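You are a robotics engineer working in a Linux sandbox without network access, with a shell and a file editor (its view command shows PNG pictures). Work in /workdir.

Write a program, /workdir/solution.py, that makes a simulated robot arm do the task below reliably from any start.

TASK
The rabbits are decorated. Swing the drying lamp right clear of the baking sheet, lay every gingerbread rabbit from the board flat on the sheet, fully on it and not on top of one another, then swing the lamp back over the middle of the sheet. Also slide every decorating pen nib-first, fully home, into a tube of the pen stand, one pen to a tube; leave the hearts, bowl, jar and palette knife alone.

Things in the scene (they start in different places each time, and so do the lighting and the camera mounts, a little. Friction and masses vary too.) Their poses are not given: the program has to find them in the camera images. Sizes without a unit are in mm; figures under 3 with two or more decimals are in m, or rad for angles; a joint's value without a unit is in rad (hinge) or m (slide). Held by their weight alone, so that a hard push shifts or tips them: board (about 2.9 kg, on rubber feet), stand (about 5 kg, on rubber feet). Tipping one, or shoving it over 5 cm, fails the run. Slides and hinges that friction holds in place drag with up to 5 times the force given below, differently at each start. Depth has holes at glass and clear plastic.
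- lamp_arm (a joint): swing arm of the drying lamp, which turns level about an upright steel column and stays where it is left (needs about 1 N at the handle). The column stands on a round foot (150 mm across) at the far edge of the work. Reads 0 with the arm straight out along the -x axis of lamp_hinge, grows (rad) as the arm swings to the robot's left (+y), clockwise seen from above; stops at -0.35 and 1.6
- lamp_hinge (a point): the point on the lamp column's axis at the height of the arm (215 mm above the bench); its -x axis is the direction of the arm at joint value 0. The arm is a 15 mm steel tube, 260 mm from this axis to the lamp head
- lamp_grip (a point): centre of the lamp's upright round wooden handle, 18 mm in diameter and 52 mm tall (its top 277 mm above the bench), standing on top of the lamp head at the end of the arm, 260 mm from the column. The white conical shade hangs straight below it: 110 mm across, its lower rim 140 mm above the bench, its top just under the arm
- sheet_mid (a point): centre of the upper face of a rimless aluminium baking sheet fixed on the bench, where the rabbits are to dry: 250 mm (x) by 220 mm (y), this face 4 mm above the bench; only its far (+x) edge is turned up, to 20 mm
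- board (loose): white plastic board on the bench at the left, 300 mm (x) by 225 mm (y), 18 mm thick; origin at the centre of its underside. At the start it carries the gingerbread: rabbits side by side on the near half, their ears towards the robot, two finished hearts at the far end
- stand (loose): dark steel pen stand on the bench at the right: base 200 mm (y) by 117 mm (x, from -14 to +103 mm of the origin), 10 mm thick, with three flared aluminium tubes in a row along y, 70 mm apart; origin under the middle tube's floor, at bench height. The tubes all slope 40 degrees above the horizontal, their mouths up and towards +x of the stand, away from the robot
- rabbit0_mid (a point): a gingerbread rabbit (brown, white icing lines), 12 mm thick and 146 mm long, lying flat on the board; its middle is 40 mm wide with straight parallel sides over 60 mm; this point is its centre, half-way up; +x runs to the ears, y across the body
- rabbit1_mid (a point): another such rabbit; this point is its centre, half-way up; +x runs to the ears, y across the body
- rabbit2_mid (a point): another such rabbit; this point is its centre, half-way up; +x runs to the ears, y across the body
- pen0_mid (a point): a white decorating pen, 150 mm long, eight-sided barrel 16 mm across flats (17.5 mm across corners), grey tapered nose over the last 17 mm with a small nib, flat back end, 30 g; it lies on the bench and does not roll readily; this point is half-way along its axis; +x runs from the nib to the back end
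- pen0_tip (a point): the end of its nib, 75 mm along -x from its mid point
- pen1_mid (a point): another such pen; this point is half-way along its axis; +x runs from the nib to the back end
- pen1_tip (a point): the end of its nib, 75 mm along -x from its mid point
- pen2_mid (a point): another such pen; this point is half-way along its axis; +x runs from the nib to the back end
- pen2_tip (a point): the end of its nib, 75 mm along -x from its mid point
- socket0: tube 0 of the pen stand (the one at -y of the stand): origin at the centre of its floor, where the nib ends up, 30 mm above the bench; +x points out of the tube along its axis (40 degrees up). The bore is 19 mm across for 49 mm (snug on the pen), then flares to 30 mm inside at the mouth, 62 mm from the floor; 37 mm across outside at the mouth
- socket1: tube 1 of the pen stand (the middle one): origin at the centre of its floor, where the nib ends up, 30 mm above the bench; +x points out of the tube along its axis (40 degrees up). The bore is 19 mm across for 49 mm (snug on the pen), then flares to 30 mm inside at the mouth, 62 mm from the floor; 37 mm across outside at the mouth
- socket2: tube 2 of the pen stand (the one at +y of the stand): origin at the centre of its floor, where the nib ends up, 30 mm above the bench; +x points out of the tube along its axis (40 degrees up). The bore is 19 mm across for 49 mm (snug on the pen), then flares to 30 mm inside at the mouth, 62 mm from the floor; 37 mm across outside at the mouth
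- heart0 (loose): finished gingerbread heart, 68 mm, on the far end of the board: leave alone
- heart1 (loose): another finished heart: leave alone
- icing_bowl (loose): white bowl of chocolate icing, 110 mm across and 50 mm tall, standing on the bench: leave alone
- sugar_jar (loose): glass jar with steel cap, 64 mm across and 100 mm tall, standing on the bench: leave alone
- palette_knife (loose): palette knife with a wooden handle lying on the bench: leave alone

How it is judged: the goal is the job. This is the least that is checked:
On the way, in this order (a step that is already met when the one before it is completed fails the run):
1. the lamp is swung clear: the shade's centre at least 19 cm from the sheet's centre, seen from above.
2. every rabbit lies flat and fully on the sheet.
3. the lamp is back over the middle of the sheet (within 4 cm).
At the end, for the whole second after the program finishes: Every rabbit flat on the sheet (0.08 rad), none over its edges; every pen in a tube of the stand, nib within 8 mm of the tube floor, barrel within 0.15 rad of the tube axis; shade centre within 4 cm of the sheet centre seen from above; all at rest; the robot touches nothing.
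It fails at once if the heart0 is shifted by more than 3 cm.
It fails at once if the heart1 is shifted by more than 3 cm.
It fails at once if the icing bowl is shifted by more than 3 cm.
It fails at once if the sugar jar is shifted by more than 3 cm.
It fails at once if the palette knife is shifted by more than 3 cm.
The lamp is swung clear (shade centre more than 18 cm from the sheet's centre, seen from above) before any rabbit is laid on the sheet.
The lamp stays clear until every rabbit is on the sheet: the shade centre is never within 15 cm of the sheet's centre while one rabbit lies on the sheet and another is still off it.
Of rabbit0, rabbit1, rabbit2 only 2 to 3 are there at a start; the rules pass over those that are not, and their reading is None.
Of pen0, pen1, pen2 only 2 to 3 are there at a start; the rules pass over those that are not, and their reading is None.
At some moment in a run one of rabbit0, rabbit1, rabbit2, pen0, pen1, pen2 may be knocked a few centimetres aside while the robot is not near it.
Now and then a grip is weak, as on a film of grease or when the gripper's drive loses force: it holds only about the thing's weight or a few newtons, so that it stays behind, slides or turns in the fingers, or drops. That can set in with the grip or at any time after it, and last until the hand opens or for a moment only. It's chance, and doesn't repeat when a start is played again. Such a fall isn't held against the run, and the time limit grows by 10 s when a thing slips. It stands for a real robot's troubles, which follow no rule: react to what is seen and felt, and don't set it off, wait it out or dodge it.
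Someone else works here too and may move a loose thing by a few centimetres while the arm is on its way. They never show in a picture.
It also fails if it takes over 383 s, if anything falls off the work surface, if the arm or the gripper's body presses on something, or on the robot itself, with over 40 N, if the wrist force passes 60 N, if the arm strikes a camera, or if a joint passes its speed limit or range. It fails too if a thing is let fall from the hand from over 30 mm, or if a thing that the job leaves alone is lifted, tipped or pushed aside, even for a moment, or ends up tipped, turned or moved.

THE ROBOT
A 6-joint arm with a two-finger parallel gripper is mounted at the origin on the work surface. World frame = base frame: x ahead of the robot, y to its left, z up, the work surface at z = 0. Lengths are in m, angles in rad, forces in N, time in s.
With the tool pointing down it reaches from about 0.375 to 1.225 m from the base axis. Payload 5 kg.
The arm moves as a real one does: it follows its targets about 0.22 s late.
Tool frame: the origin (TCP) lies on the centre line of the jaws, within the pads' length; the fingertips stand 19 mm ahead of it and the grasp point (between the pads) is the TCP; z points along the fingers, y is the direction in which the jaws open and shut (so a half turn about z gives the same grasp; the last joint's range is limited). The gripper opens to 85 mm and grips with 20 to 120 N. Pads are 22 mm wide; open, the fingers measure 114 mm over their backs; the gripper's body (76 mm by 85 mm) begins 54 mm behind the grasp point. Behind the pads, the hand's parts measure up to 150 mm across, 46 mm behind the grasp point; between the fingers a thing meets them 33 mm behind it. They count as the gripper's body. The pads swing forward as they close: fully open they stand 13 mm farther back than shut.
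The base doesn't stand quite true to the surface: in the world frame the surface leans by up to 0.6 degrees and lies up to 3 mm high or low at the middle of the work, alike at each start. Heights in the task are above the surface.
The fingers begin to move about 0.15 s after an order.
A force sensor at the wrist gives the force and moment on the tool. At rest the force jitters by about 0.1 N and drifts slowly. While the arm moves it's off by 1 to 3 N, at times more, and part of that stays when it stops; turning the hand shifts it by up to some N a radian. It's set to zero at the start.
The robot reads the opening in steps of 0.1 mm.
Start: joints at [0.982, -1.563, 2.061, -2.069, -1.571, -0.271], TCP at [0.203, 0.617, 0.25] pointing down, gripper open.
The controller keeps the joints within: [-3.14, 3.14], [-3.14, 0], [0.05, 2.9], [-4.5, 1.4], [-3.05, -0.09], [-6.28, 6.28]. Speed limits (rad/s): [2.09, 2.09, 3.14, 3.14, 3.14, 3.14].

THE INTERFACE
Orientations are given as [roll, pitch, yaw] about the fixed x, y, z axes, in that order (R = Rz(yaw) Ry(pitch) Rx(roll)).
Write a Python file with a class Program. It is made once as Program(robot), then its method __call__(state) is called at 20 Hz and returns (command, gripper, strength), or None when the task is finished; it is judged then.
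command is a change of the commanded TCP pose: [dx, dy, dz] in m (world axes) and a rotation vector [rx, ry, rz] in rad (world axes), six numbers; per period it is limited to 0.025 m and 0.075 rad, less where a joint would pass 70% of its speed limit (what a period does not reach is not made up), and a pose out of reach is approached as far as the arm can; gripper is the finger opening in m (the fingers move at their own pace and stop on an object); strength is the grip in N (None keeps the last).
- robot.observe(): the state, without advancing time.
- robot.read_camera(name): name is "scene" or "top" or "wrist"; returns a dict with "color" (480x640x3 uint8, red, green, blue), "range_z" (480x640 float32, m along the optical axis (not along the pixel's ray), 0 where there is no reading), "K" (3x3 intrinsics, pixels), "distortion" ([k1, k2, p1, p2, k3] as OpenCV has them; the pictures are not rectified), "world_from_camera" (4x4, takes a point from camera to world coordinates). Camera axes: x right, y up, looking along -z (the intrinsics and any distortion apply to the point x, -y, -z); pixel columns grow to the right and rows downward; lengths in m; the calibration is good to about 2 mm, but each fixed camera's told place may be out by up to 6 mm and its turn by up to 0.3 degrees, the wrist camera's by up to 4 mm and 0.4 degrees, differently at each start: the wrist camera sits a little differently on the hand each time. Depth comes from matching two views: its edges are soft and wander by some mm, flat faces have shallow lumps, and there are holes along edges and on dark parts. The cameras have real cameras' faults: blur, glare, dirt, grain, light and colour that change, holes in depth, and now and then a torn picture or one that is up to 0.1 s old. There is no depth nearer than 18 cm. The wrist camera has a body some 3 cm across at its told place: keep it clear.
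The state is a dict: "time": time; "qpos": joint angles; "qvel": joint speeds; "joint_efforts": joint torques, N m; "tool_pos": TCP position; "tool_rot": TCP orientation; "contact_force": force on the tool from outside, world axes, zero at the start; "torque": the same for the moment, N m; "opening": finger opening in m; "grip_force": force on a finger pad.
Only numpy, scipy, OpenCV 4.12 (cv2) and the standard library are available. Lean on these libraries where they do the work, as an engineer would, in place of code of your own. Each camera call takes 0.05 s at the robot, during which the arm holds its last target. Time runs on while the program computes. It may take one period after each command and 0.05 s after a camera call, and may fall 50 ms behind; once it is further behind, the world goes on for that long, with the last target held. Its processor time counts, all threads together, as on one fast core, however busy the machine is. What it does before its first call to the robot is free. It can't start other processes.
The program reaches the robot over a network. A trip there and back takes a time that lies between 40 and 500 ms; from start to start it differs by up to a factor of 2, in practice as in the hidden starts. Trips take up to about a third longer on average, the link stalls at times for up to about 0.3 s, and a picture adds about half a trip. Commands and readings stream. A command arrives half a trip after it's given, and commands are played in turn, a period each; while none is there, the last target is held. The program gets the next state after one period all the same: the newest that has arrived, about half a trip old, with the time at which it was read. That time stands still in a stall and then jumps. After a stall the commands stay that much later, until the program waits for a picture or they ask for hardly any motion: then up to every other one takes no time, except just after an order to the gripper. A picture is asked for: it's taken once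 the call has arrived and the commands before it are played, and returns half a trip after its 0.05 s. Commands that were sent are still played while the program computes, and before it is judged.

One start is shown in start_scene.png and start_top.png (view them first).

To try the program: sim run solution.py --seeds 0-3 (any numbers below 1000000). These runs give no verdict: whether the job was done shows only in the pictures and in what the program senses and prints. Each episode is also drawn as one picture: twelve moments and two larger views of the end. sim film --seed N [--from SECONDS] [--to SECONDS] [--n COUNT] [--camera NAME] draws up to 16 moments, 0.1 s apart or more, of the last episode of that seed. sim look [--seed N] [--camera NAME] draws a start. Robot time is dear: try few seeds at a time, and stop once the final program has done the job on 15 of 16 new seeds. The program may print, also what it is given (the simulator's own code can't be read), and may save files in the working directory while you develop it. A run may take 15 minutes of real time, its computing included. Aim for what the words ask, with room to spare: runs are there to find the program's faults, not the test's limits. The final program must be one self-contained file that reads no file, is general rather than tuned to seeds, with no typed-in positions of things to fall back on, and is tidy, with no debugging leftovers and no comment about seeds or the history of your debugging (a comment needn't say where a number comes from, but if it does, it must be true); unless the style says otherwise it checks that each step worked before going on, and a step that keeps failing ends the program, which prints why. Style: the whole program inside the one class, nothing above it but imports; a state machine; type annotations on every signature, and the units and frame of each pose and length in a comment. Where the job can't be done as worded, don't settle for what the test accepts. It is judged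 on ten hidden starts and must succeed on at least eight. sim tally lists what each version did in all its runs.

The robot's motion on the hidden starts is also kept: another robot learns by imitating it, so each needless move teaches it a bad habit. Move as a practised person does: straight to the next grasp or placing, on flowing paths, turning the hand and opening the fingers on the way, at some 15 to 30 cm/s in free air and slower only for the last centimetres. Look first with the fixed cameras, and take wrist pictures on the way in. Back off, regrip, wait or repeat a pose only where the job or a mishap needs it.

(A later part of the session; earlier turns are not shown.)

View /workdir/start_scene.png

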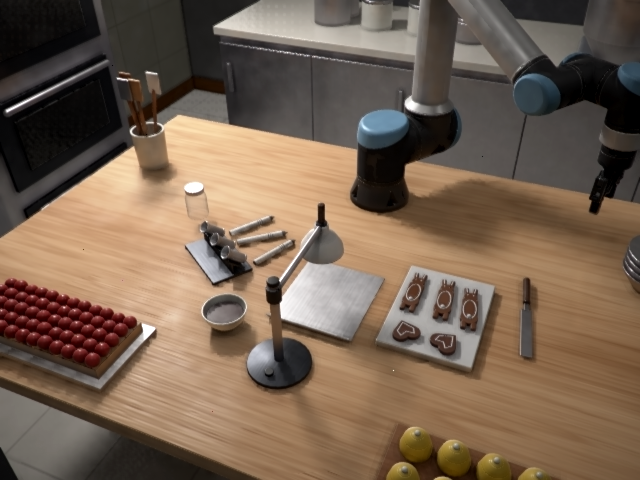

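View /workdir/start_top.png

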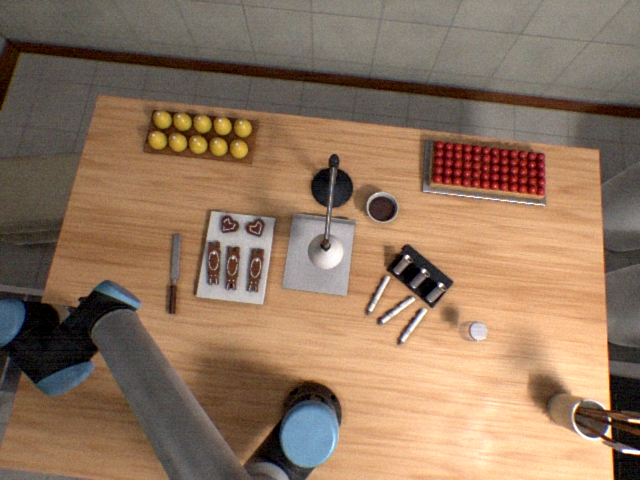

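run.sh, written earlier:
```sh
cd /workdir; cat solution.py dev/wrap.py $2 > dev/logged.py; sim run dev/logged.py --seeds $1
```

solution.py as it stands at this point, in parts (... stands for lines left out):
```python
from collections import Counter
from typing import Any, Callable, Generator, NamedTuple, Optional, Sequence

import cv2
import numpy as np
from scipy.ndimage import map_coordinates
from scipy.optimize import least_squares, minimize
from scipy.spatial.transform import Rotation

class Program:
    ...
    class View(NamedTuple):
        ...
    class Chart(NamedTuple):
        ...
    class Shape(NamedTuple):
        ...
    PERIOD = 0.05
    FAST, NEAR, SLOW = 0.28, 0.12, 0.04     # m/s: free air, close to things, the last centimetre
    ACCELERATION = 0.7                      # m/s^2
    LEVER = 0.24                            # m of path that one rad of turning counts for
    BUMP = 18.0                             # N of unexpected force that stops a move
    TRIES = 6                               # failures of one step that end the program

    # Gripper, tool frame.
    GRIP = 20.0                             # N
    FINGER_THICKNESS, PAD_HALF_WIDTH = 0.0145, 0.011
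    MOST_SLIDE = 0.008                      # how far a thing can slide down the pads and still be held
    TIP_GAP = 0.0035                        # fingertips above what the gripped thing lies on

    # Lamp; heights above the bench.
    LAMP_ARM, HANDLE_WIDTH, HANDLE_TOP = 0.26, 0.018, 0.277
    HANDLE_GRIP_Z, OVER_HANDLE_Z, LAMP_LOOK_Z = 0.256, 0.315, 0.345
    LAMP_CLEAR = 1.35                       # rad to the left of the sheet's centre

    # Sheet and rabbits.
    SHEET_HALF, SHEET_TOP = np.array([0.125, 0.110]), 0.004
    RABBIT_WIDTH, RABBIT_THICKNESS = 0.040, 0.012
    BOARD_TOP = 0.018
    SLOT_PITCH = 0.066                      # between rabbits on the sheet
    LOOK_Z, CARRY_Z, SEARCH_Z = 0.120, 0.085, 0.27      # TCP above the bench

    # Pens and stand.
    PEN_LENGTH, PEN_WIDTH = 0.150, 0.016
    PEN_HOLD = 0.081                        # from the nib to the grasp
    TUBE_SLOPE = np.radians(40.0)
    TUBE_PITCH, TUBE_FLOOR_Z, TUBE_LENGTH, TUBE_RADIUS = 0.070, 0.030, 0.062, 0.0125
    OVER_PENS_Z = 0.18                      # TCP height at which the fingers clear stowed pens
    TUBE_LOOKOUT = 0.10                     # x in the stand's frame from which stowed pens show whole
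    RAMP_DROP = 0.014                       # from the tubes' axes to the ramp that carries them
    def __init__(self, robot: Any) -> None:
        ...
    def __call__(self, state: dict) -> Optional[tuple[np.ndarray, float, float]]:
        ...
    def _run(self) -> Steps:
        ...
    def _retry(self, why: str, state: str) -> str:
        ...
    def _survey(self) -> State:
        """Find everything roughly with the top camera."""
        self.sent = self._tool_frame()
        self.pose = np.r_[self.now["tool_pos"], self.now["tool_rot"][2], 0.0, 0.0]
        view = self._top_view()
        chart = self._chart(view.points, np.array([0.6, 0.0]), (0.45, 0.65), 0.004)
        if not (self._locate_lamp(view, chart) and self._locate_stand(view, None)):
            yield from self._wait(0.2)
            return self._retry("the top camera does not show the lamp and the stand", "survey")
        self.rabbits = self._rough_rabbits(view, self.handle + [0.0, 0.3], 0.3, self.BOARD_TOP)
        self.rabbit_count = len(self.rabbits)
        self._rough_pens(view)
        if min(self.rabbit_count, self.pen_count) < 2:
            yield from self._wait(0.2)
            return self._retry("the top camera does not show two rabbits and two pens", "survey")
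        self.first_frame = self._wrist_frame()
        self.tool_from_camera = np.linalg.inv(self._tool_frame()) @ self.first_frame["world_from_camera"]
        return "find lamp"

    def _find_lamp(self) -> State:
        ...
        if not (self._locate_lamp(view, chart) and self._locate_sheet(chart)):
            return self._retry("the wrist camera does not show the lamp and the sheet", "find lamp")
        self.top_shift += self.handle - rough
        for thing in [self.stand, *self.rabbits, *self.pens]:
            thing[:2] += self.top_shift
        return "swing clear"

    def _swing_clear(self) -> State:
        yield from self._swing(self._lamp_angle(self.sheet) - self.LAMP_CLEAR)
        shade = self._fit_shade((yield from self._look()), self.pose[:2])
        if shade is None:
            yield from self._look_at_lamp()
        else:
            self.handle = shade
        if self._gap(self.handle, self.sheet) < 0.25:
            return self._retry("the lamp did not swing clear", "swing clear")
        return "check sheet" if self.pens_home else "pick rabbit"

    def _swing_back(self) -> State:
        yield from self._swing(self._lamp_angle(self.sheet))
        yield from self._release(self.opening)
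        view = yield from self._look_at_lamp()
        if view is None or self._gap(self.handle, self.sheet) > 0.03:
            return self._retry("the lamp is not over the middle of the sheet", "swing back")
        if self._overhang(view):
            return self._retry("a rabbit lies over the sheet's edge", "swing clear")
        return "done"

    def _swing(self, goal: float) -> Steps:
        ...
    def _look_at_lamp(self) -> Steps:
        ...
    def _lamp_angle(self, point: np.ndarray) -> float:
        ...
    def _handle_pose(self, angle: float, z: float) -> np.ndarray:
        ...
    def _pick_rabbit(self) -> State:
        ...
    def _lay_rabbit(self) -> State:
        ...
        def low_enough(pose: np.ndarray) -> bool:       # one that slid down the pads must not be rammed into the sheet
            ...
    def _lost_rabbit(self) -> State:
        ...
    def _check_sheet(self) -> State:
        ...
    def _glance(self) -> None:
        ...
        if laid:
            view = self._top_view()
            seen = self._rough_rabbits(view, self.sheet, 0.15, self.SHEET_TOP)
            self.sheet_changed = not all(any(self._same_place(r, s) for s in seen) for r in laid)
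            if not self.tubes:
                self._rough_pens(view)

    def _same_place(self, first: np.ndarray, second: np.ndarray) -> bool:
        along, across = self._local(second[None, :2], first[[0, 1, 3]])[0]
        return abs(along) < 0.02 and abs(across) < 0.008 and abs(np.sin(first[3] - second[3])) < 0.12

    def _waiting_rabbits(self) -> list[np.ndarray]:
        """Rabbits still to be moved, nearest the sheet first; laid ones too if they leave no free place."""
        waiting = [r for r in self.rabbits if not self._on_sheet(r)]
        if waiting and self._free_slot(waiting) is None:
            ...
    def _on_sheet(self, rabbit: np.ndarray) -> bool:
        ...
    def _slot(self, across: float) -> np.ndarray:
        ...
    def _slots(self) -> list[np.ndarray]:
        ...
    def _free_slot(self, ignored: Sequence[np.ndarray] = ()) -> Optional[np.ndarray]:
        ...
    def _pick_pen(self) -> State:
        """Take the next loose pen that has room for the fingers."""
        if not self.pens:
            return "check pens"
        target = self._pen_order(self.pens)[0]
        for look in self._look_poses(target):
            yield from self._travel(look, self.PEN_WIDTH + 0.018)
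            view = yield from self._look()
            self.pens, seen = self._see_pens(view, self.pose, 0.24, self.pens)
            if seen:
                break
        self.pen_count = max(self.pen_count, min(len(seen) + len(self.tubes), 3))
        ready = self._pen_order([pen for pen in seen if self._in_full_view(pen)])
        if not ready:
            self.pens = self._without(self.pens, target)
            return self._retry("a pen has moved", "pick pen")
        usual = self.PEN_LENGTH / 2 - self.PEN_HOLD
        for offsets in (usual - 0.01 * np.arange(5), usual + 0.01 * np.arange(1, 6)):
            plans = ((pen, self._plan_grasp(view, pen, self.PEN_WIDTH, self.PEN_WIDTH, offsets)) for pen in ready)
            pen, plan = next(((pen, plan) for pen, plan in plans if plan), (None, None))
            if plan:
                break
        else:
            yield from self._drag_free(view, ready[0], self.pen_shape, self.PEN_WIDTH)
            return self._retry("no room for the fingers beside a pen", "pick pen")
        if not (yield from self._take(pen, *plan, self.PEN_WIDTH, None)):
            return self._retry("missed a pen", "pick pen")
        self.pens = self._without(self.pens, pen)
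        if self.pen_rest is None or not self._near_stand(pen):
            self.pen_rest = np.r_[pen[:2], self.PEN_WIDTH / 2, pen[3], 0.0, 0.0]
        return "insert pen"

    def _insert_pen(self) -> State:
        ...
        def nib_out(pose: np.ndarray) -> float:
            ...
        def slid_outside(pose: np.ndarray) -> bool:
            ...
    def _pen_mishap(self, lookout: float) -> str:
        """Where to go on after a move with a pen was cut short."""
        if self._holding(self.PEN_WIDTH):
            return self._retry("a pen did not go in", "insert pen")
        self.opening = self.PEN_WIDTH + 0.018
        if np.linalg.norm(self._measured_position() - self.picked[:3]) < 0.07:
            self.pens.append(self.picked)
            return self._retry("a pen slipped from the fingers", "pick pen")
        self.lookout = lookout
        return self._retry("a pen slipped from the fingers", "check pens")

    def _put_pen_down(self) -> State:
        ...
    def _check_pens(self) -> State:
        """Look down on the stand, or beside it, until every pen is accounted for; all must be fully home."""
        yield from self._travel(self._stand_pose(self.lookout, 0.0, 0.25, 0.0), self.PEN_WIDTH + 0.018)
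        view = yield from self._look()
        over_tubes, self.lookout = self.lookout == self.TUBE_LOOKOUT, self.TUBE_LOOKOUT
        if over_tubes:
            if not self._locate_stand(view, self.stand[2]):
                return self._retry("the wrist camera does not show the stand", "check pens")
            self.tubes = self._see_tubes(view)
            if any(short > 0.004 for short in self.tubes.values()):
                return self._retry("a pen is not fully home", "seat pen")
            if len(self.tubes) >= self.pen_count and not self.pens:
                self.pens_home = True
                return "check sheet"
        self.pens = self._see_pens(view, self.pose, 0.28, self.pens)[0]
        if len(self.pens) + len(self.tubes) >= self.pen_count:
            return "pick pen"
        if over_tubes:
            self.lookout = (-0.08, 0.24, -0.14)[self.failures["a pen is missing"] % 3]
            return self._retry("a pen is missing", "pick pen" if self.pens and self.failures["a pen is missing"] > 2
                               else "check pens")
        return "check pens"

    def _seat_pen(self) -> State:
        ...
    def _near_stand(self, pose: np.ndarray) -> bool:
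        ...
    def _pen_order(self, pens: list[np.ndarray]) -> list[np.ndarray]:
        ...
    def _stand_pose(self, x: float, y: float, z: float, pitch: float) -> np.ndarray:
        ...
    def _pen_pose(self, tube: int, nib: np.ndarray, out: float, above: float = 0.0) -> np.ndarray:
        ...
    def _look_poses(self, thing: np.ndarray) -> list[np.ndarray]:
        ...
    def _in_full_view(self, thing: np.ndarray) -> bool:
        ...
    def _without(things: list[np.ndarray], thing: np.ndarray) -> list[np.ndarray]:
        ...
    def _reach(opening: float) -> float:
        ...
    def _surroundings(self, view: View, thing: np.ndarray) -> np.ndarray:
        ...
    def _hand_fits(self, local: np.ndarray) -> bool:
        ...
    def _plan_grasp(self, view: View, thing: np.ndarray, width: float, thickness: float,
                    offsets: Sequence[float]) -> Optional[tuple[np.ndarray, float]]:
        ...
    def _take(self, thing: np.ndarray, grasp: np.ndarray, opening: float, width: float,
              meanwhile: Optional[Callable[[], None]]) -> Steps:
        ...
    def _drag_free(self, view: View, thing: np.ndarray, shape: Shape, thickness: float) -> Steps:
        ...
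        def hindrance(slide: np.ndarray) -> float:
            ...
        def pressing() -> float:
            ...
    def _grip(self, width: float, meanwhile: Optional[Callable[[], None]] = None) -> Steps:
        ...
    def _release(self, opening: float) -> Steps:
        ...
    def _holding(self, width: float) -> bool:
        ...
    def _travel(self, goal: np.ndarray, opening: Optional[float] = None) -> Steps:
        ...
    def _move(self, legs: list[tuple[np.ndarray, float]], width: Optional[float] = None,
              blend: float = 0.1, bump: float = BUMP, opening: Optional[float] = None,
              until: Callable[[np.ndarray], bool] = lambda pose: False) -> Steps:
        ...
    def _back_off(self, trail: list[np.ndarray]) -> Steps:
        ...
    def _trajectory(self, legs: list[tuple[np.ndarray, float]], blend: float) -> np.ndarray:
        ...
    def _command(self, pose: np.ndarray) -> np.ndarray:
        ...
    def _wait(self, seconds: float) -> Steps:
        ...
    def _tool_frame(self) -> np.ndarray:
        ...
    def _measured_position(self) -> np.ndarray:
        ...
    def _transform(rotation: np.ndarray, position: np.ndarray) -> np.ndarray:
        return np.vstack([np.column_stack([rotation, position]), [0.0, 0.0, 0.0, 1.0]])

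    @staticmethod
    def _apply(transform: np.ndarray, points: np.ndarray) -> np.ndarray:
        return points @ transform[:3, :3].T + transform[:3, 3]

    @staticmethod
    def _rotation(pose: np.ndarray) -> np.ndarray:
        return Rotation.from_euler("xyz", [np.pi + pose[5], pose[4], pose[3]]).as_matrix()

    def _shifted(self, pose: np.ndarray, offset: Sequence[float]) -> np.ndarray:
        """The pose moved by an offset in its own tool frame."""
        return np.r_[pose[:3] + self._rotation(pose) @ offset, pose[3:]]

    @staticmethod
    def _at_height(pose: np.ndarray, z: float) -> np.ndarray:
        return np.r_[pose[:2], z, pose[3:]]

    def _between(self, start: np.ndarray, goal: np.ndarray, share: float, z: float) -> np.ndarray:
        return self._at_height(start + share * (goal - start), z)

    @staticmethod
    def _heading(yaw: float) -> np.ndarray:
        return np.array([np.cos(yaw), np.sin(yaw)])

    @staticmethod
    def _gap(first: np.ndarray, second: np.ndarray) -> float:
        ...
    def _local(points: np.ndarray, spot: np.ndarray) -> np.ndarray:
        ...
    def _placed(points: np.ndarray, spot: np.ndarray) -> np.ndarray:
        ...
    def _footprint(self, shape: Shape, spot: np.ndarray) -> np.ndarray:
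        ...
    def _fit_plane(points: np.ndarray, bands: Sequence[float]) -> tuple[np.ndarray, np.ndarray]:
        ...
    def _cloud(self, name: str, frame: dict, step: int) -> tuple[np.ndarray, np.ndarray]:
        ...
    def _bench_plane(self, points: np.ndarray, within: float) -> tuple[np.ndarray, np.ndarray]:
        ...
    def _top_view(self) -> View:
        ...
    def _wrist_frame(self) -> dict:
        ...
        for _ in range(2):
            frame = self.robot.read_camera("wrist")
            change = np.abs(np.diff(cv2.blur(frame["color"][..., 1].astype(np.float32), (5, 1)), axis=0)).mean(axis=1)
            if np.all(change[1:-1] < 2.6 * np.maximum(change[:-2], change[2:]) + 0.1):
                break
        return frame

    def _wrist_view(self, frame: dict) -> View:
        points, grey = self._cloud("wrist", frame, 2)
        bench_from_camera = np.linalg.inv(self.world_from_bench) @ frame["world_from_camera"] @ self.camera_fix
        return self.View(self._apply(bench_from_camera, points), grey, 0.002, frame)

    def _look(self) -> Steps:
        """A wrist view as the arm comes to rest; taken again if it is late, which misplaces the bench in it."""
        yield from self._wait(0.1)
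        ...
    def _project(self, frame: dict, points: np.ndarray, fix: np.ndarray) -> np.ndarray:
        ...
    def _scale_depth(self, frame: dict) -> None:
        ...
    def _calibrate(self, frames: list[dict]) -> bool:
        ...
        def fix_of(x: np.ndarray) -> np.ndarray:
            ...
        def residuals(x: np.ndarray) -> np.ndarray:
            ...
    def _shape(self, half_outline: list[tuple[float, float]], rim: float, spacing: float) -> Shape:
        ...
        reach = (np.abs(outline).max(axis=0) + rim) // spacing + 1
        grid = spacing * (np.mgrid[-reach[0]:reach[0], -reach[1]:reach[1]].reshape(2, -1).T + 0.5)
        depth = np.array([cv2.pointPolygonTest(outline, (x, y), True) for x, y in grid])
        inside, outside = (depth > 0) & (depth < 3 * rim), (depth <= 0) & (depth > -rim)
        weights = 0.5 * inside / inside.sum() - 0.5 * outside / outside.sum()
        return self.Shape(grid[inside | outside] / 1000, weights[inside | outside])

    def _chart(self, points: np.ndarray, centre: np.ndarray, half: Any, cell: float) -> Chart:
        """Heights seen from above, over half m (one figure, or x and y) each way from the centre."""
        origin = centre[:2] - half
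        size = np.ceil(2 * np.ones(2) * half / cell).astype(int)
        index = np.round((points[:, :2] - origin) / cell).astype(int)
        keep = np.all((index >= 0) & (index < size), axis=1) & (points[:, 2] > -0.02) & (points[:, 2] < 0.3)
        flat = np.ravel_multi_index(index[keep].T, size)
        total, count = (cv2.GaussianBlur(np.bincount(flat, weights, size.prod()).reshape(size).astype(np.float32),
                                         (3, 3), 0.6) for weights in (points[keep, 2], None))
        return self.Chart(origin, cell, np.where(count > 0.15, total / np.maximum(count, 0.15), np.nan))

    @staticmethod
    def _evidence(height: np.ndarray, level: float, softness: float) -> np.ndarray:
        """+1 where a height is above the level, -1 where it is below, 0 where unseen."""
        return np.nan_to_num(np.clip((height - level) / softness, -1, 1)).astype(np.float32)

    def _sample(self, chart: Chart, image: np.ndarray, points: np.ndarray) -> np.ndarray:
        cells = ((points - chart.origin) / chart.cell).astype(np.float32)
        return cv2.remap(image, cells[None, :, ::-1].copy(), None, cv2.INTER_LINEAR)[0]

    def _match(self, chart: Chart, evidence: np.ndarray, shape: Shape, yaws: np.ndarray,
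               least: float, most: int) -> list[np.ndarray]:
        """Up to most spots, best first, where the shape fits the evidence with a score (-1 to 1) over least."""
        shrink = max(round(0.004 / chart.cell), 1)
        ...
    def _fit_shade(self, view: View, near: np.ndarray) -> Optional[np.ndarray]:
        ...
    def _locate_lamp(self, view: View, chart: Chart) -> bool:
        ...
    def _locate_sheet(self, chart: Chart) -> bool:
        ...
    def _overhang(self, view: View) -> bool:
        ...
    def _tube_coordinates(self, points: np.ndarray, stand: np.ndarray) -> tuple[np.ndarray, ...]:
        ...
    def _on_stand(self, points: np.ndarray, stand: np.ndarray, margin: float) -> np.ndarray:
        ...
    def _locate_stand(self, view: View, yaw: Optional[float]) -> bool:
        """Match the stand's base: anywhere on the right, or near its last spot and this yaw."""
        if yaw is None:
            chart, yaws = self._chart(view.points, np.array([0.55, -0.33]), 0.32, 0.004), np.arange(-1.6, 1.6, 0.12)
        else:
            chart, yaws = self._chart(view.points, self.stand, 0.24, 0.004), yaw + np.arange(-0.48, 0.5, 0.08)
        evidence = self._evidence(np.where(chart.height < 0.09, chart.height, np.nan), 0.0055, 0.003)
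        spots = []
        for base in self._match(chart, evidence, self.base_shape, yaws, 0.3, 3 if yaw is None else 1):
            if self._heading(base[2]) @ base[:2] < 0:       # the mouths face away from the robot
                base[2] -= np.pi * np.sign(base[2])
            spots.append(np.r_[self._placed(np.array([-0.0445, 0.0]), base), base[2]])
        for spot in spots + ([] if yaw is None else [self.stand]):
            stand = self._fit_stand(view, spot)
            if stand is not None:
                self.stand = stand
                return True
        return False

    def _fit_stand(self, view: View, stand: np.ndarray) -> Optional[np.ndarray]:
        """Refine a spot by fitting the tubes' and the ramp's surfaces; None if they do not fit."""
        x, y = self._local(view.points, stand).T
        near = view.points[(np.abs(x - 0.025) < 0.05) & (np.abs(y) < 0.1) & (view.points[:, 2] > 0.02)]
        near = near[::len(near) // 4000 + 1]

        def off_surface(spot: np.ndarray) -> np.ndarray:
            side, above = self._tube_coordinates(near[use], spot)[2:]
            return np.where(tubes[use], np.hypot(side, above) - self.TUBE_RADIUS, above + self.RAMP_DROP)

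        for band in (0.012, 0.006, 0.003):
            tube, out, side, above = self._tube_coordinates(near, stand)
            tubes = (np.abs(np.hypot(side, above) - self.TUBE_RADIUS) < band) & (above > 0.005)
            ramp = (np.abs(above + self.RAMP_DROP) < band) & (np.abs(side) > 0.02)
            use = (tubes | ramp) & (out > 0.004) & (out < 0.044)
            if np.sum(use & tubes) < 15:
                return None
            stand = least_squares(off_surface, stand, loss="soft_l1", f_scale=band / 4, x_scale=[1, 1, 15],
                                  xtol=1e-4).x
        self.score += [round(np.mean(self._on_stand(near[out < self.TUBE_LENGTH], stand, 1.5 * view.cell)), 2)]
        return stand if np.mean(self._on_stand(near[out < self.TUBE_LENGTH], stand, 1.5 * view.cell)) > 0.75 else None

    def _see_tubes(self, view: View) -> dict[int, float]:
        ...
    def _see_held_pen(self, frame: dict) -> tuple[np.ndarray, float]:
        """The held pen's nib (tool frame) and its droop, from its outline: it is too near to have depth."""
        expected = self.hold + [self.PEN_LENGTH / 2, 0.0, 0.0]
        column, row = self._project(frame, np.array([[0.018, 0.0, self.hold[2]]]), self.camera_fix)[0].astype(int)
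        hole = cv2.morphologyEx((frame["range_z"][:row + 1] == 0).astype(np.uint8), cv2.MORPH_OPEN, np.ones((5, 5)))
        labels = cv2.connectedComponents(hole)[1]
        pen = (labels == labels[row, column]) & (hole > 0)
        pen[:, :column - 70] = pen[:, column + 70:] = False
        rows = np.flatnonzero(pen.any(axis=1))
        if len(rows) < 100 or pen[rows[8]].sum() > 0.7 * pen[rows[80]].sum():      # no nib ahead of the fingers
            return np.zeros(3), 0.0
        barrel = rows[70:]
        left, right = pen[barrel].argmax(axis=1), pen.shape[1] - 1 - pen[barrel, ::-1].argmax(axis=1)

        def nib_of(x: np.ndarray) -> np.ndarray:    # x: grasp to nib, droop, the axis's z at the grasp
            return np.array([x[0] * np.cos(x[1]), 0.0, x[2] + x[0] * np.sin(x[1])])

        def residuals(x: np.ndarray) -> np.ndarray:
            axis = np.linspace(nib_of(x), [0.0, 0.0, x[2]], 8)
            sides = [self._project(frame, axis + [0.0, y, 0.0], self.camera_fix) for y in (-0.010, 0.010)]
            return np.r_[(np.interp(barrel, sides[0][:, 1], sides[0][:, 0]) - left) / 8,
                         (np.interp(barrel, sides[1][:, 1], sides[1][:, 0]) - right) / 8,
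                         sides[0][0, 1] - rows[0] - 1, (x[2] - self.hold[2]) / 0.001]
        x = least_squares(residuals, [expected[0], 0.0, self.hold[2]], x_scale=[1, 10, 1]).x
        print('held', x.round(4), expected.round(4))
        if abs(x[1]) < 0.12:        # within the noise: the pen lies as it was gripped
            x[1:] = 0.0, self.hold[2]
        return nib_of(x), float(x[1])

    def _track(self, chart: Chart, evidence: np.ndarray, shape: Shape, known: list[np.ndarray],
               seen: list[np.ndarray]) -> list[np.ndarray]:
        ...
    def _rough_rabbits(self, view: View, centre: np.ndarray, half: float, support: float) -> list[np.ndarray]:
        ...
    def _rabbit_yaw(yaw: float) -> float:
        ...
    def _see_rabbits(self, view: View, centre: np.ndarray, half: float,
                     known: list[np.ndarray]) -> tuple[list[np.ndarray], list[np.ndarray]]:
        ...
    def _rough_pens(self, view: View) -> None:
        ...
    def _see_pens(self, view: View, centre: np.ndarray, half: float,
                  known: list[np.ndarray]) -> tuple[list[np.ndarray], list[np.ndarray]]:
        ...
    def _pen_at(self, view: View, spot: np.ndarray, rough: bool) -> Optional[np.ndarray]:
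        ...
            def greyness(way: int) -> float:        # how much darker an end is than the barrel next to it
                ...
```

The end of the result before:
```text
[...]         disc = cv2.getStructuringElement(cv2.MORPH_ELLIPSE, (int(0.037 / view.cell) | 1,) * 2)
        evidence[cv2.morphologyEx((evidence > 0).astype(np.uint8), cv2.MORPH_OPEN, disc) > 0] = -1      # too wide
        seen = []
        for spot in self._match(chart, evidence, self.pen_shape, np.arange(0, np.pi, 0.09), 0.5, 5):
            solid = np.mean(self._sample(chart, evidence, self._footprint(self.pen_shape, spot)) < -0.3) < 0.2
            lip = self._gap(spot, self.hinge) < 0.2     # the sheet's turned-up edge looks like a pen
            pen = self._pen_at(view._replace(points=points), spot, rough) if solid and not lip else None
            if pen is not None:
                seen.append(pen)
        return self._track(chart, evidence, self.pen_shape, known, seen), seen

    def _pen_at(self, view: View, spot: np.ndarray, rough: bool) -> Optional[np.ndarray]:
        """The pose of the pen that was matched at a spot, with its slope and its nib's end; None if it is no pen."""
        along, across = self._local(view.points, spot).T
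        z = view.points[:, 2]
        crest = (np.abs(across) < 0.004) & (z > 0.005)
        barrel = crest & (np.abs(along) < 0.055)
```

```bash
cd /workdir && sed -n 1300,1335p solution.py; grep -n "score\|print(" solution.py; awk 'length>120{print FILENAME": "FNR": "length}' solution.py; python3 -m pyflakes solution.py 2>&1 | head; sim tally | tail -40
```

```text
        barrel = crest & (np.abs(along) < 0.055)
        beside = (np.abs(np.abs(across) - 0.025) < 0.012) & (np.abs(along) < 0.055)
        if barrel.sum() < 15 or beside.sum() < 15:
            return None
        slope, _, top = self._fit_plane(np.column_stack([along, 0 * across, z])[barrel], (0.06, 0.006, 0.003))[0]
        if rough:       # too few pixels to tell the ends apart: this only aims the wrist camera
            end, slope = (1 if self._heading(spot[2]) @ self._heading(self.stand[2]) < 0 else -1), 0.0
        else:
            self.score += [('white', round(np.median(view.grey[barrel]) / np.median(view.grey[beside]), 2))]
            if np.median(view.grey[barrel]) < 0.85 * np.median(view.grey[beside]):
                return None
            reach = self.PEN_LENGTH / 2 / np.hypot(1.0, slope)
            ridge = crest & (np.abs(along) < reach + 0.012) & (np.abs(z - slope * along - top + 0.003) < 0.005)
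            if ridge.sum() < 15:
                return None
            extent = {way: np.sort(way * along[ridge])[-2] for way in (1, -1)}

            def greyness(way: int) -> float:        # how much darker an end is than the barrel next to it
                tip, inner = (view.grey[ridge & (np.abs(extent[way] - way * along - at) < 0.004)]
                              for at in (0.010, 0.027))
                return 1 - np.median(tip) / max(np.median(inner), 1) if min(len(tip), len(inner)) > 5 else 0.0
            grey = {way: greyness(way) for way in (1, -1)}
            end = max(grey, key=grey.get)
            if grey[end] < 0.15:        # the nose is out of sight: take it to point the way the hand does
                end = 1 if np.cos(spot[2] - self.pose[3]) > 0 else -1
            self.score += [('nose', round(grey[end], 2), round(grey[-end], 2), round(extent[end], 3), round(extent[-end], 3))]
            shift = end * (extent[end] + 0.001 - reach if grey[end] > 0.15 else reach - extent[-end])
            spot, top = spot + np.r_[shift * self._heading(spot[2]), 0.0], top + slope * shift
        yaw = (spot[2] + (end < 0) * np.pi + 1.3) % (2 * np.pi) - 1.3       # within the last joint's range
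        pitch = -np.arctan(end * slope) if abs(slope) > 0.04 else 0.0
        return self._shifted(np.r_[spot[:2], top, yaw, pitch, 0.0], [0, 0, self.PEN_WIDTH / 2])
140:        print(f"{state} at {self.now['time']:.1f} s")
147:        print(f"{self.now['time']:.1f} s: {why}")
363:        outline = self._local(self._footprint(self.rabbit_shape, rabbit[[0, 1, 3]]), self.sheet)
379:        taken = [self._footprint(self.rabbit_shape, r[[0, 1, 3]]) for r in self.rabbits
591:        self.score += [int(np.sum(knuckles | body | camera))]
853:    def _footprint(self, shape: Shape, spot: np.ndarray) -> np.ndarray:
926:            print('retake', lowest)
1041:        """Up to most spots, best first, where the shape fits the evidence with a score (-1 to 1) over least."""
1047:        scores = []
1051:            scores.append(cv2.filter2D(coarse, -1, kernel.astype(np.float32), borderType=cv2.BORDER_CONSTANT))
1052:        best, turn = np.max(scores, axis=0), np.argmax(scores, axis=0)
1068:            self.score = getattr(self, 'score', []) + [round(-fit.fun, 2)]
1176:        self.score += [round(np.mean(self._on_stand(near[out < self.TUBE_LENGTH], stand, 1.5 * view.cell)), 2)]
1215:        print('held', x.round(4), expected.round(4))
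1225:            points = self._footprint(shape, pose[[0, 1, 3]])
1256:            values = self._sample(chart, evidence, self._footprint(self.rabbit_shape, spot))
1288:            solid = np.mean(self._sample(chart, evidence, self._footprint(self.pen_shape, spot)) < -0.3) < 0.2
1308:            self.score += [('white', round(np.median(view.grey[barrel]) / np.median(view.grey[beside]), 2))]
1325:            self.score += [('nose', round(grey[end], 2), round(grey[-end], 2), round(extent[end], 3), round(extent[-end], 3))]
solution.py: 1325: 126
versions 1-2: 11 runs
version 3, dev/ex.py: 1 runs, on seeds 1; peak wrist force 38 N, highest fall 0 mm, largest shift of a thing to be left alone 0 mm
version 4, dev/logged.py: 1 runs, on seeds 1; peak wrist force 61 N, highest fall 0 mm, largest shift of a thing to be left alone 0 mm
version 5, dev/logged.py: 1 runs, on seeds 1; peak wrist force 29 N, highest fall 0 mm, largest shift of a thing to be left alone 0 mm
version 6, dev/logged.py: 2 runs, on seeds 1-2; peak wrist force 20 N, highest fall 0 mm, largest shift of a thing to be left alone 0 mm
version 7, dev/stale.py: 1 runs, on seeds 2; peak wrist force 1 N, highest fall 0 mm, largest shift of a thing to be left alone 0 mm
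version 8, dev/logged.py: 1 runs, on seeds 3; peak wrist force 7 N, highest fall 0 mm, largest shift of a thing to be left alone 0 mm
version 9, dev/logged.py: 1 runs, on seeds 3; peak wrist force 20 N, highest fall 0 mm, largest shift of a thing to be left alone 0 mm
version 10, dev/logged.py: 4 runs, on seeds 3-6; peak wrist force 20 N, highest fall 0 mm, largest shift of a thing to be left alone 0 mm
version 11, dev/logged.py: 4 runs, on seeds 7-10; peak wrist force 31 N, highest fall 0 mm, largest shift of a thing to be left alone 0 mm
version 12, dev/logged.py: 1 runs, on seeds 11; peak wrist force 28 N, highest fall 46 mm, largest shift of a thing to be left alone 0 mm
version 13, dev/logged.py: 1 runs, on seeds 12; peak wrist force 45 N, highest fall 2 mm, largest shift of a thing to be left alone 1 mm
version 14, dev/logged.py: 1 runs, on seeds 13; peak wrist force 21 N, highest fall 2 mm, largest shift of a thing to be left alone 0 mm
The program as it stands hasn't run.
```

```bash
cd /workdir && python3 - <<'E'
import re
s=open('solution.py').read()
s=''.join(l for l in s.splitlines(True) if 'self.score' not in l and "print('held'" not in l and "print('retake'" not in l)
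def rep(a,b):
    global s
    assert s.count(a)==1,a
    s=s.replace(a,b)
rep("tube, out, side, above = self._tube_coordinates(near, stand)\n","out, side, above = self._tube_coordinates(near, stand)[1:]\n")
rep('''    # Gripper, tool frame.
''','''    # Regions that the top camera searches: centre and half size in x and y, bench frame.
    WHOLE_BENCH = np.array([0.6, 0.0]), np.array([0.45, 0.65])
    RIGHT_HALF = np.array([0.55, -0.33]), np.array([0.32, 0.32])

    # Gripper, tool frame.
''')
rep("self._chart(view.points, np.array([0.6, 0.0]), (0.45, 0.65), 0.004)","self._chart(view.points, *self.WHOLE_BENCH, 0.004)")
rep("self._chart(view.points, np.array([0.55, -0.33]), 0.32, 0.004)","self._chart(view.points, *self.RIGHT_HALF, 0.004)")
rep("half: Any, cell: float)","half: Union[float, np.ndarray], cell: float)")
rep("Optional, Sequence\n","Optional, Sequence, Union\n")
rep("    # Sheet and rabbits.\n","    # Sheet and rabbits; tops are heights above the bench, the rest is in each thing's own frame.\n")
rep("    # Pens and stand.\n","    # Pens and stand; Z is a height above the bench, the rest is in each thing's own frame.\n")
rep('''        if len(self.pens) + len(self.tubes) >= self.pen_count:
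            return "pick pen"
        if over_tubes:
            self.lookout = (-0.08, 0.24, -0.14)[self.failures["a pen is missing"] % 3]
            return self._retry("a pen is missing", "pick pen" if self.pens and self.failures["a pen is missing"] > 2
                               else "check pens")
''','''        if len(self.pens) + len(self.tubes) >= self.pen_count:
            return "pick pen"
        if over_tubes:
            why = "a pen is missing"
            self.lookout = (-0.08, 0.24, -0.14)[self.failures[why] % 3]     # search behind the stand and before it
            return self._retry(why, "pick pen" if self.pens and self.failures[why] > 2 else "check pens")
''')
rep('''    def _swing_clear(self) -> State:
''','''    def _swing_clear(self) -> State:
        """Swing the lamp away to the left and see that the shade went along."""
''')
rep('''    def _swing_back(self) -> State:
''','''    def _swing_back(self) -> State:
        """Swing the lamp over the sheet, then take a last look at the shade and the sheet's edges."""
''')
rep('''    def _same_place(self, first: np.ndarray, second: np.ndarray) -> bool:
''','''    def _same_place(self, first: np.ndarray, second: np.ndarray) -> bool:
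        """Whether two poses of a rabbit agree as well as the top camera can tell."""
''')
rep('''    def _footprint(self, shape: Shape, spot: np.ndarray) -> np.ndarray:
''','''    def _footprint(self, shape: Shape, spot: np.ndarray) -> np.ndarray:
        """x, y in the bench frame of the points that a shape covers at a spot."""
''')
rep('''    def _wrist_view(self, frame: dict) -> View:
''','''    def _wrist_view(self, frame: dict) -> View:
        """A wrist picture's points, placed with the calibrated mounting."""
''')
rep('''    def _sample(self, chart: Chart, image: np.ndarray, points: np.ndarray) -> np.ndarray:
''','''    def _sample(self, chart: Chart, image: np.ndarray, points: np.ndarray) -> np.ndarray:
        """Values of an image laid out like the chart, at x, y in the bench frame."""
''')
rep('''    def _rotation(pose: np.ndarray) -> np.ndarray:
''','''    def _rotation(pose: np.ndarray) -> np.ndarray:
        """The tool's axes in the bench frame."""
''')
rep('''    def _between(self, start: np.ndarray, goal: np.ndarray, share: float, z: float) -> np.ndarray:
''','''    def _between(self, start: np.ndarray, goal: np.ndarray, share: float, z: float) -> np.ndarray:
        """The pose a share of the way from start to goal, z m above the bench."""
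''')
open('solution.py','w').write(s)

import ast
t=ast.parse(s)
print([type(n).__name__ for n in t.body])
for n in ast.walk(t):
    if isinstance(n,ast.FunctionDef):
        if n.returns is None or any(a.annotation is None and a.arg!='self' for a in n.args.args): print('unannot',n.name)
        if not n.name.startswith('__') and len(re.findall(r'\b'+n.name+r'\b',s))<2: print('unused',n.name)
        st={x.id for x in ast.walk(n) if isinstance(x,ast.Name) and isinstance(x.ctx,ast.Store)}
        ld={x.id for x in ast.walk(n) if isinstance(x,ast.Name) and isinstance(x.ctx,ast.Load)}
        if st-ld-{'_'}: print('unused local',n.name,st-ld)
        ar={a.arg for a in n.args.args}-ld-{'self'}
        if ar: print('unused arg',n.name,ar)
for c in set(re.findall(r'\b[A-Z][A-Z_]{2,}\b',s)):
    if len(re.findall(r'\b'+c+r'\b',s))<2: print('const',c)
for a in set(re.findall(r'self\.([a-z_]+)\b',s)):
    if len(re.findall(r'self\.'+a+r'\b',s))<2 and 'def '+a not in s: print('attr',a)
E
awk 'length>120{print FNR": "length}' solution.py; python3 -c "import solution"; grep -n "print(" solution.py
```

```text
['ImportFrom', 'ImportFrom', 'Import', 'Import', 'ImportFrom', 'ImportFrom', 'ImportFrom', 'ClassDef']
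const BORDER_CONSTANT
const INTER_LINEAR
const MORPH_ELLIPSE
144:        print(f"{state} at {self.now['time']:.1f} s")
151:        print(f"{self.now['time']:.1f} s: {why}")
370:        outline = self._local(self._footprint(self.rabbit_shape, rabbit[[0, 1, 3]]), self.sheet)
386:        taken = [self._footprint(self.rabbit_shape, r[[0, 1, 3]]) for r in self.rabbits
861:    def _footprint(self, shape: Shape, spot: np.ndarray) -> np.ndarray:
1232:            points = self._footprint(shape, pose[[0, 1, 3]])
1263:            values = self._sample(chart, evidence, self._footprint(self.rabbit_shape, spot))
1295:            solid = np.mean(self._sample(chart, evidence, self._footprint(self.pen_shape, spot)) < -0.3) < 0.2
```

```bash
cd /workdir && md5sum solution.py && sim run solution.py --seeds 100-103
```

```text
37ca4cb888ee1fb0025694723e590cad  solution.py
seed 100: ran (57.86 s, 0.57 s of it while the program computed)
  peaks (forces smoothed over 0.04 s; joint_speed as a share of its limit): {'wrist_N': 22.17, 'joint_speed': 0.5}; upsets: ['pen2 knocked at 8.1 s']
  printed:
    done at 56.4 s
seed 101: ran (70.93 s, 0.71 s of it while the program computed)
  peaks (forces smoothed over 0.04 s; joint_speed as a share of its limit): {'wrist_N': 22.38, 'joint_speed': 0.51}; upsets: ['rabbit1 knocked at 32.8 s']
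  printed:
    done at 69.4 s
seed 102: ran (64.68 s, 0.72 s of it while the program computed)
  peaks (forces smoothed over 0.04 s; joint_speed as a share of its limit): {'wrist_N': 30.91, 'joint_speed': 0.36}; upsets: ['pen0 knocked at 10.8 s']
  printed:
    27.3 s: a pen is held badly
    34.4 s: a pen is held badly
    41.6 s: a pen is held badly
    48.7 s: a pen is held badly
    55.8 s: a pen is held badly
    gave up (a pen is held badly, 6 times) at 63.2 s
seed 103: ran (58.45 s, 0.61 s of it while the program computed)
  peaks (forces smoothed over 0.04 s; joint_speed as a share of its limit): {'wrist_N': 30.75, 'joint_speed': 0.49}; upsets: ['pen1 knocked at 23.4 s']
  printed:
    done at 56.9 s
seed 100 drawn, picture: /workdir/pics/film_34_100.png
seed 101 drawn, picture: /workdir/pics/film_34_101.png
seed 102 drawn, picture: /workdir/pics/film_34_102.png
seed 103 drawn, picture: /workdir/pics/film_34_103.png
4 run
```

View /workdir/pics/film_34_102.png

```bash
cd /workdir && cat dev/run.sh; cat dev/tail.py 2>/dev/null | head -70; ls dev; cat dev/sheet.py
```

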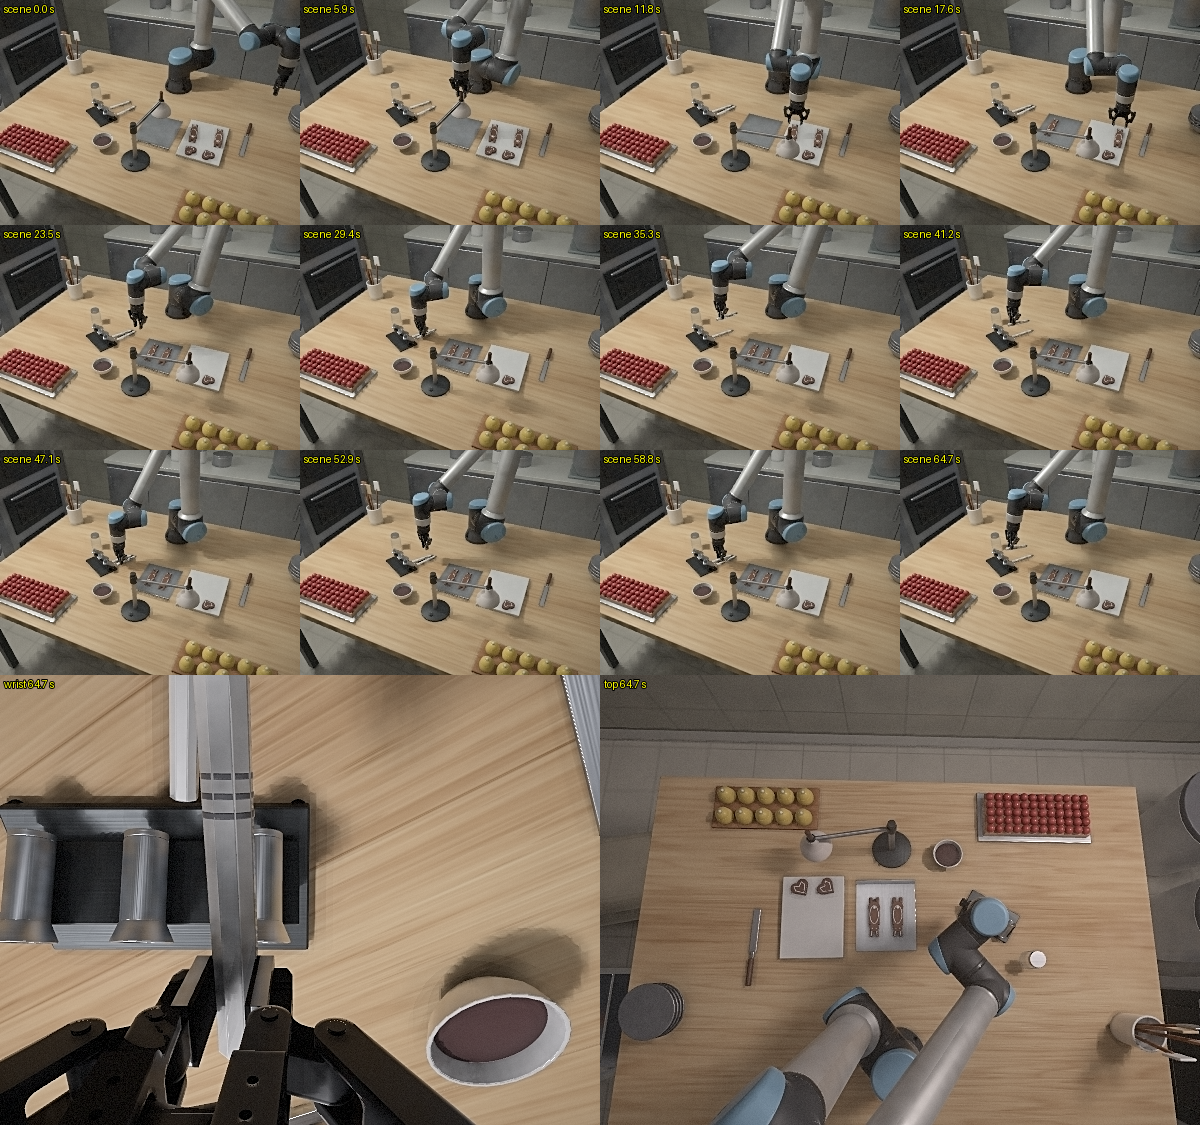

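```text
cd /workdir; cat solution.py dev/wrap.py $2 > dev/logged.py; sim run dev/logged.py --seeds $1
cap.py
ex.py
force_drag.py
inj.py
ld.py
lg.py
logged.py
mkdrop.py
pk.py
run.sh
s2.py
sheet.py
solution_pre_tidy.py
stale.py
t1.py
t2.py
t3.py
t4.py
t5.py
t6.py
u.py
v.py
v2.py
wrap.py
import sys,glob;sys.path.insert(0,'dev')
from ld import *
T=[]
for n in range(int(sys.argv[2]),60):
    try:p,name,f,v=ld(int(sys.argv[1]),n)
    except: break
    if name=='wrist':
        i=cv2.resize(f['color'][...,::-1],(320,240));cv2.putText(i,f'{n} {p.cur}',(5,20),0,.6,(0,255,0),2);T.append(i)
T+=[T[0]*0]*4
cv2.imwrite('pics/a.png',np.vstack([np.hstack(T[i*5:i*5+5]) for i in range(len(T)//5)]))
```

```bash
cd /workdir && cat dev/wrap.py dev/ld.py; sim film --seed 102 --from 22.5 --to 38 --n 16 --camera wrist
```

```text

_Base = Program
class Program(_Base):
    def __init__(s, robot):
        import glob, os, pickle
        s.dir='/workdir/data/run%03d'%len(glob.glob('/workdir/data/run*')); os.makedirs(s.dir); print(s.dir)
        s.logf=open(s.dir+'/log.pkl','wb'); s.n=0; s.cur=''; s.score=[]
        class R:
            def observe(r): return robot.observe()
            def read_camera(r,name):
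                f=robot.read_camera(name)
                d={k:v for k,v in s.__dict__.items() if k not in('robot','states','machine','rays','first_frame','logf') and 'shape' not in k and type(v).__module__ in ('builtins','numpy') and not callable(v)}
                pickle.dump((name,f,d),open(s.dir+'/p%02d.pkl'%s.n,'wb')); s.n+=1
                return f
        _Base.__init__(s,R())
        def wrap(n,fn):
            def g():
                s.cur=n
                return (yield from fn())
            return g
        s.states={n:wrap(n,f) for n,f in s.states.items()}
    def __call__(s, st):
        import pickle
        o=_Base.__call__(s,st)
        pickle.dump((s.cur,st,s.pose,s.opening,s.sent,s.n),s.logf); s.logf.flush()
        return o
import sys,time;sys.path.insert(0,'/workdir')
from u import *
from solution import Program
cv2.setNumThreads(1)
np.set_printoptions(suppress=True,precision=4,linewidth=200)
_p=Program(None)
def ld(k,n):
    name,f,d=pickle.load(open('/workdir/data/run%03d/p%02d.pkl'%(k,n),'rb'))
    p=_p;p.__dict__.update(d);p.score=[];p.rays={}
    class R:
        def read_camera(s,n):return f
    p.robot=R()
    return p,name,f,(p._wrist_view(f) if name=='wrist' else p._top_view())
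def show(k,ns,out='pics/a.png',hi=.05):
    rows=[]
    for n in ns:
        p,name,f,v=ld(k,n);W=cloud(f)
        rows.append(np.hstack([f['color'][...,::-1],cm(W[...,2],-.01,hi)]))
    cv2.imwrite(out,np.vstack(rows))
picture: /workdir/pics/part_0_102.png
```

View /workdir/pics/part_0_102.png

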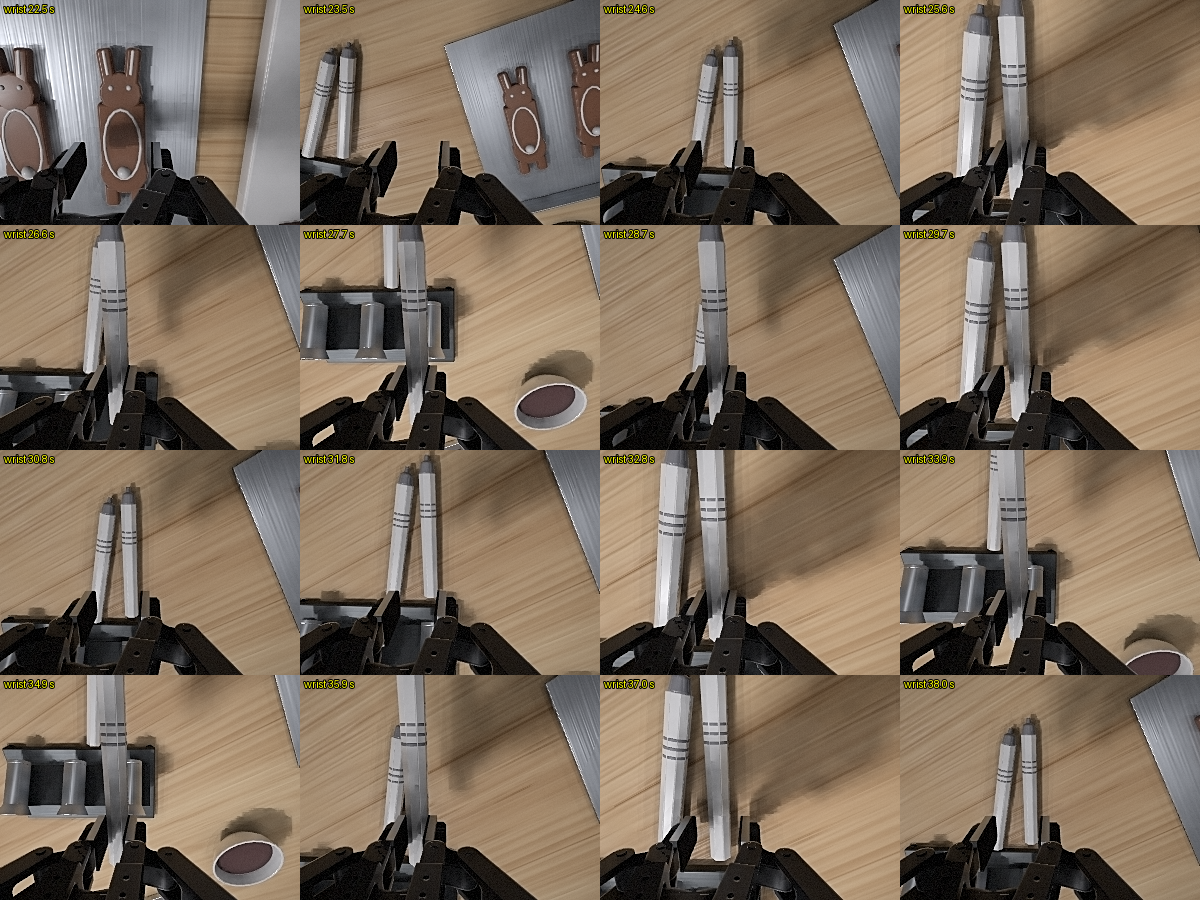

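```bash
cd /workdir && python3 - <<'E'
s=open('solution.py').read()
def rep(a,b):
    global s
    assert s.count(a)==1,a
    s=s.replace(a,b)
rep('''        if len(rows) < 100 or pen[rows[8]].sum() > 0.7 * pen[rows[80]].sum():      # no nib ahead of the fingers
            return np.zeros(3), 0.0
''','''        if len(rows) < 100:
            return np.zeros(3), 0.0
        cut_off = rows[0] < 3       # a pen gripped far back reaches out of the picture: its length is then assumed
        if cut_off and self._project(frame, expected[None], self.camera_fix)[0, 1] > 25:
            return np.zeros(3), 0.0
        if not cut_off and pen[rows[8]].sum() > 0.7 * pen[rows[80]].sum():      # a blunt end
            return np.zeros(3), 0.0
''')
rep('''                         sides[0][0, 1] - rows[0] - 1, (x[2] - self.hold[2]) / 0.001]
''','''                         (x[0] - expected[0]) / 0.0003 if cut_off else sides[0][0, 1] - rows[0] - 1,
                         (x[2] - self.hold[2]) / 0.001]
''')
rep('''        """The held pen's nib (tool frame) and its droop, from its outline: it is too near to have depth."""
''','''        """The held pen's nib (tool frame) and its droop, from its outline: it is too near to have depth.

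        Both are zero if the outline is not that of a pen held nib forwards.
        """
''')
rep('''            self.pen_rest = np.r_[pen[:2], self.PEN_WIDTH / 2, pen[3], 0.0, 0.0]
        return "insert pen"
''','''            self.pen_rest = self._roomy_place(view, pen)
        return "insert pen"

    def _roomy_place(self, view: View, pen: np.ndarray) -> np.ndarray:
        """Pose of a pen laid on the bench where this one lay, or as far aside as gives the fingers room."""
        flat = np.r_[pen[:2], self.PEN_WIDTH / 2, pen[3], 0.0, 0.0]
        along, across, down = self._surroundings(view, flat).T
        others = across[(down < 0.002) & (np.abs(along) < self.PEN_LENGTH / 2) & (np.abs(across) > 0.012)]
        aside = min(np.arange(-3, 4) * 0.015, key=lambda y: np.sum(np.abs(others - y) < 0.034) + 2000 * abs(y))
        return self._shifted(flat, [0.0, aside, 0.0])
''')
rep('''            return self._retry("a pen did not go in", "insert pen")
''','''            why = "a pen did not go in"
            return self._retry(why, "put pen down" if self.failures[why] % 2 else "insert pen")
''')
open('solution.py','w').write(s)
E
cat > dev/held.py <<'E'
_sh=Program._see_held_pen
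def _x(s,f):
    r=_sh(s,f); print('held',r[0].round(4),round(r[1],3),'hold',s.hold.round(4),'rest',s.pen_rest.round(3),s.picked.round(3)); return r
Program._see_held_pen=_x
_st=Program._see_tubes
def _y(s,v):
    r=_st(s,v); print('tubes',r); return r
Program._see_tubes=_y
E
bash dev/run.sh 102 dev/held.py
```

```text
seed 102: ran (49.85 s, 0.44 s of it while the program computed)
  peaks (forces smoothed over 0.04 s; joint_speed as a share of its limit): {'wrist_N': 30.92, 'joint_speed': 0.49}; upsets: ['pen0 knocked at 10.8 s']
  printed:
    /workdir/data/run017
    held [0.111  0.     0.0151] 0.0 hold [0.036  0.     0.0151] rest [ 0.406 -0.177  0.008  2.653  0.     0.   ] [ 0.392 -0.204  0.008  2.653  0.     0.   ]
    held [0.0809 0.     0.0151] 0.0 hold [ 0.006  -0.      0.0151] rest [ 0.384 -0.237  0.008  2.459  0.     0.   ] [ 0.384 -0.237  0.008  2.459  0.     0.   ]
    tubes {0: 0.00044040566698611006, 1: 0.0011906489656653974}
    done at 48.4 s
seed 102 drawn, picture: /workdir/pics/film_35_102.png
1 run
```

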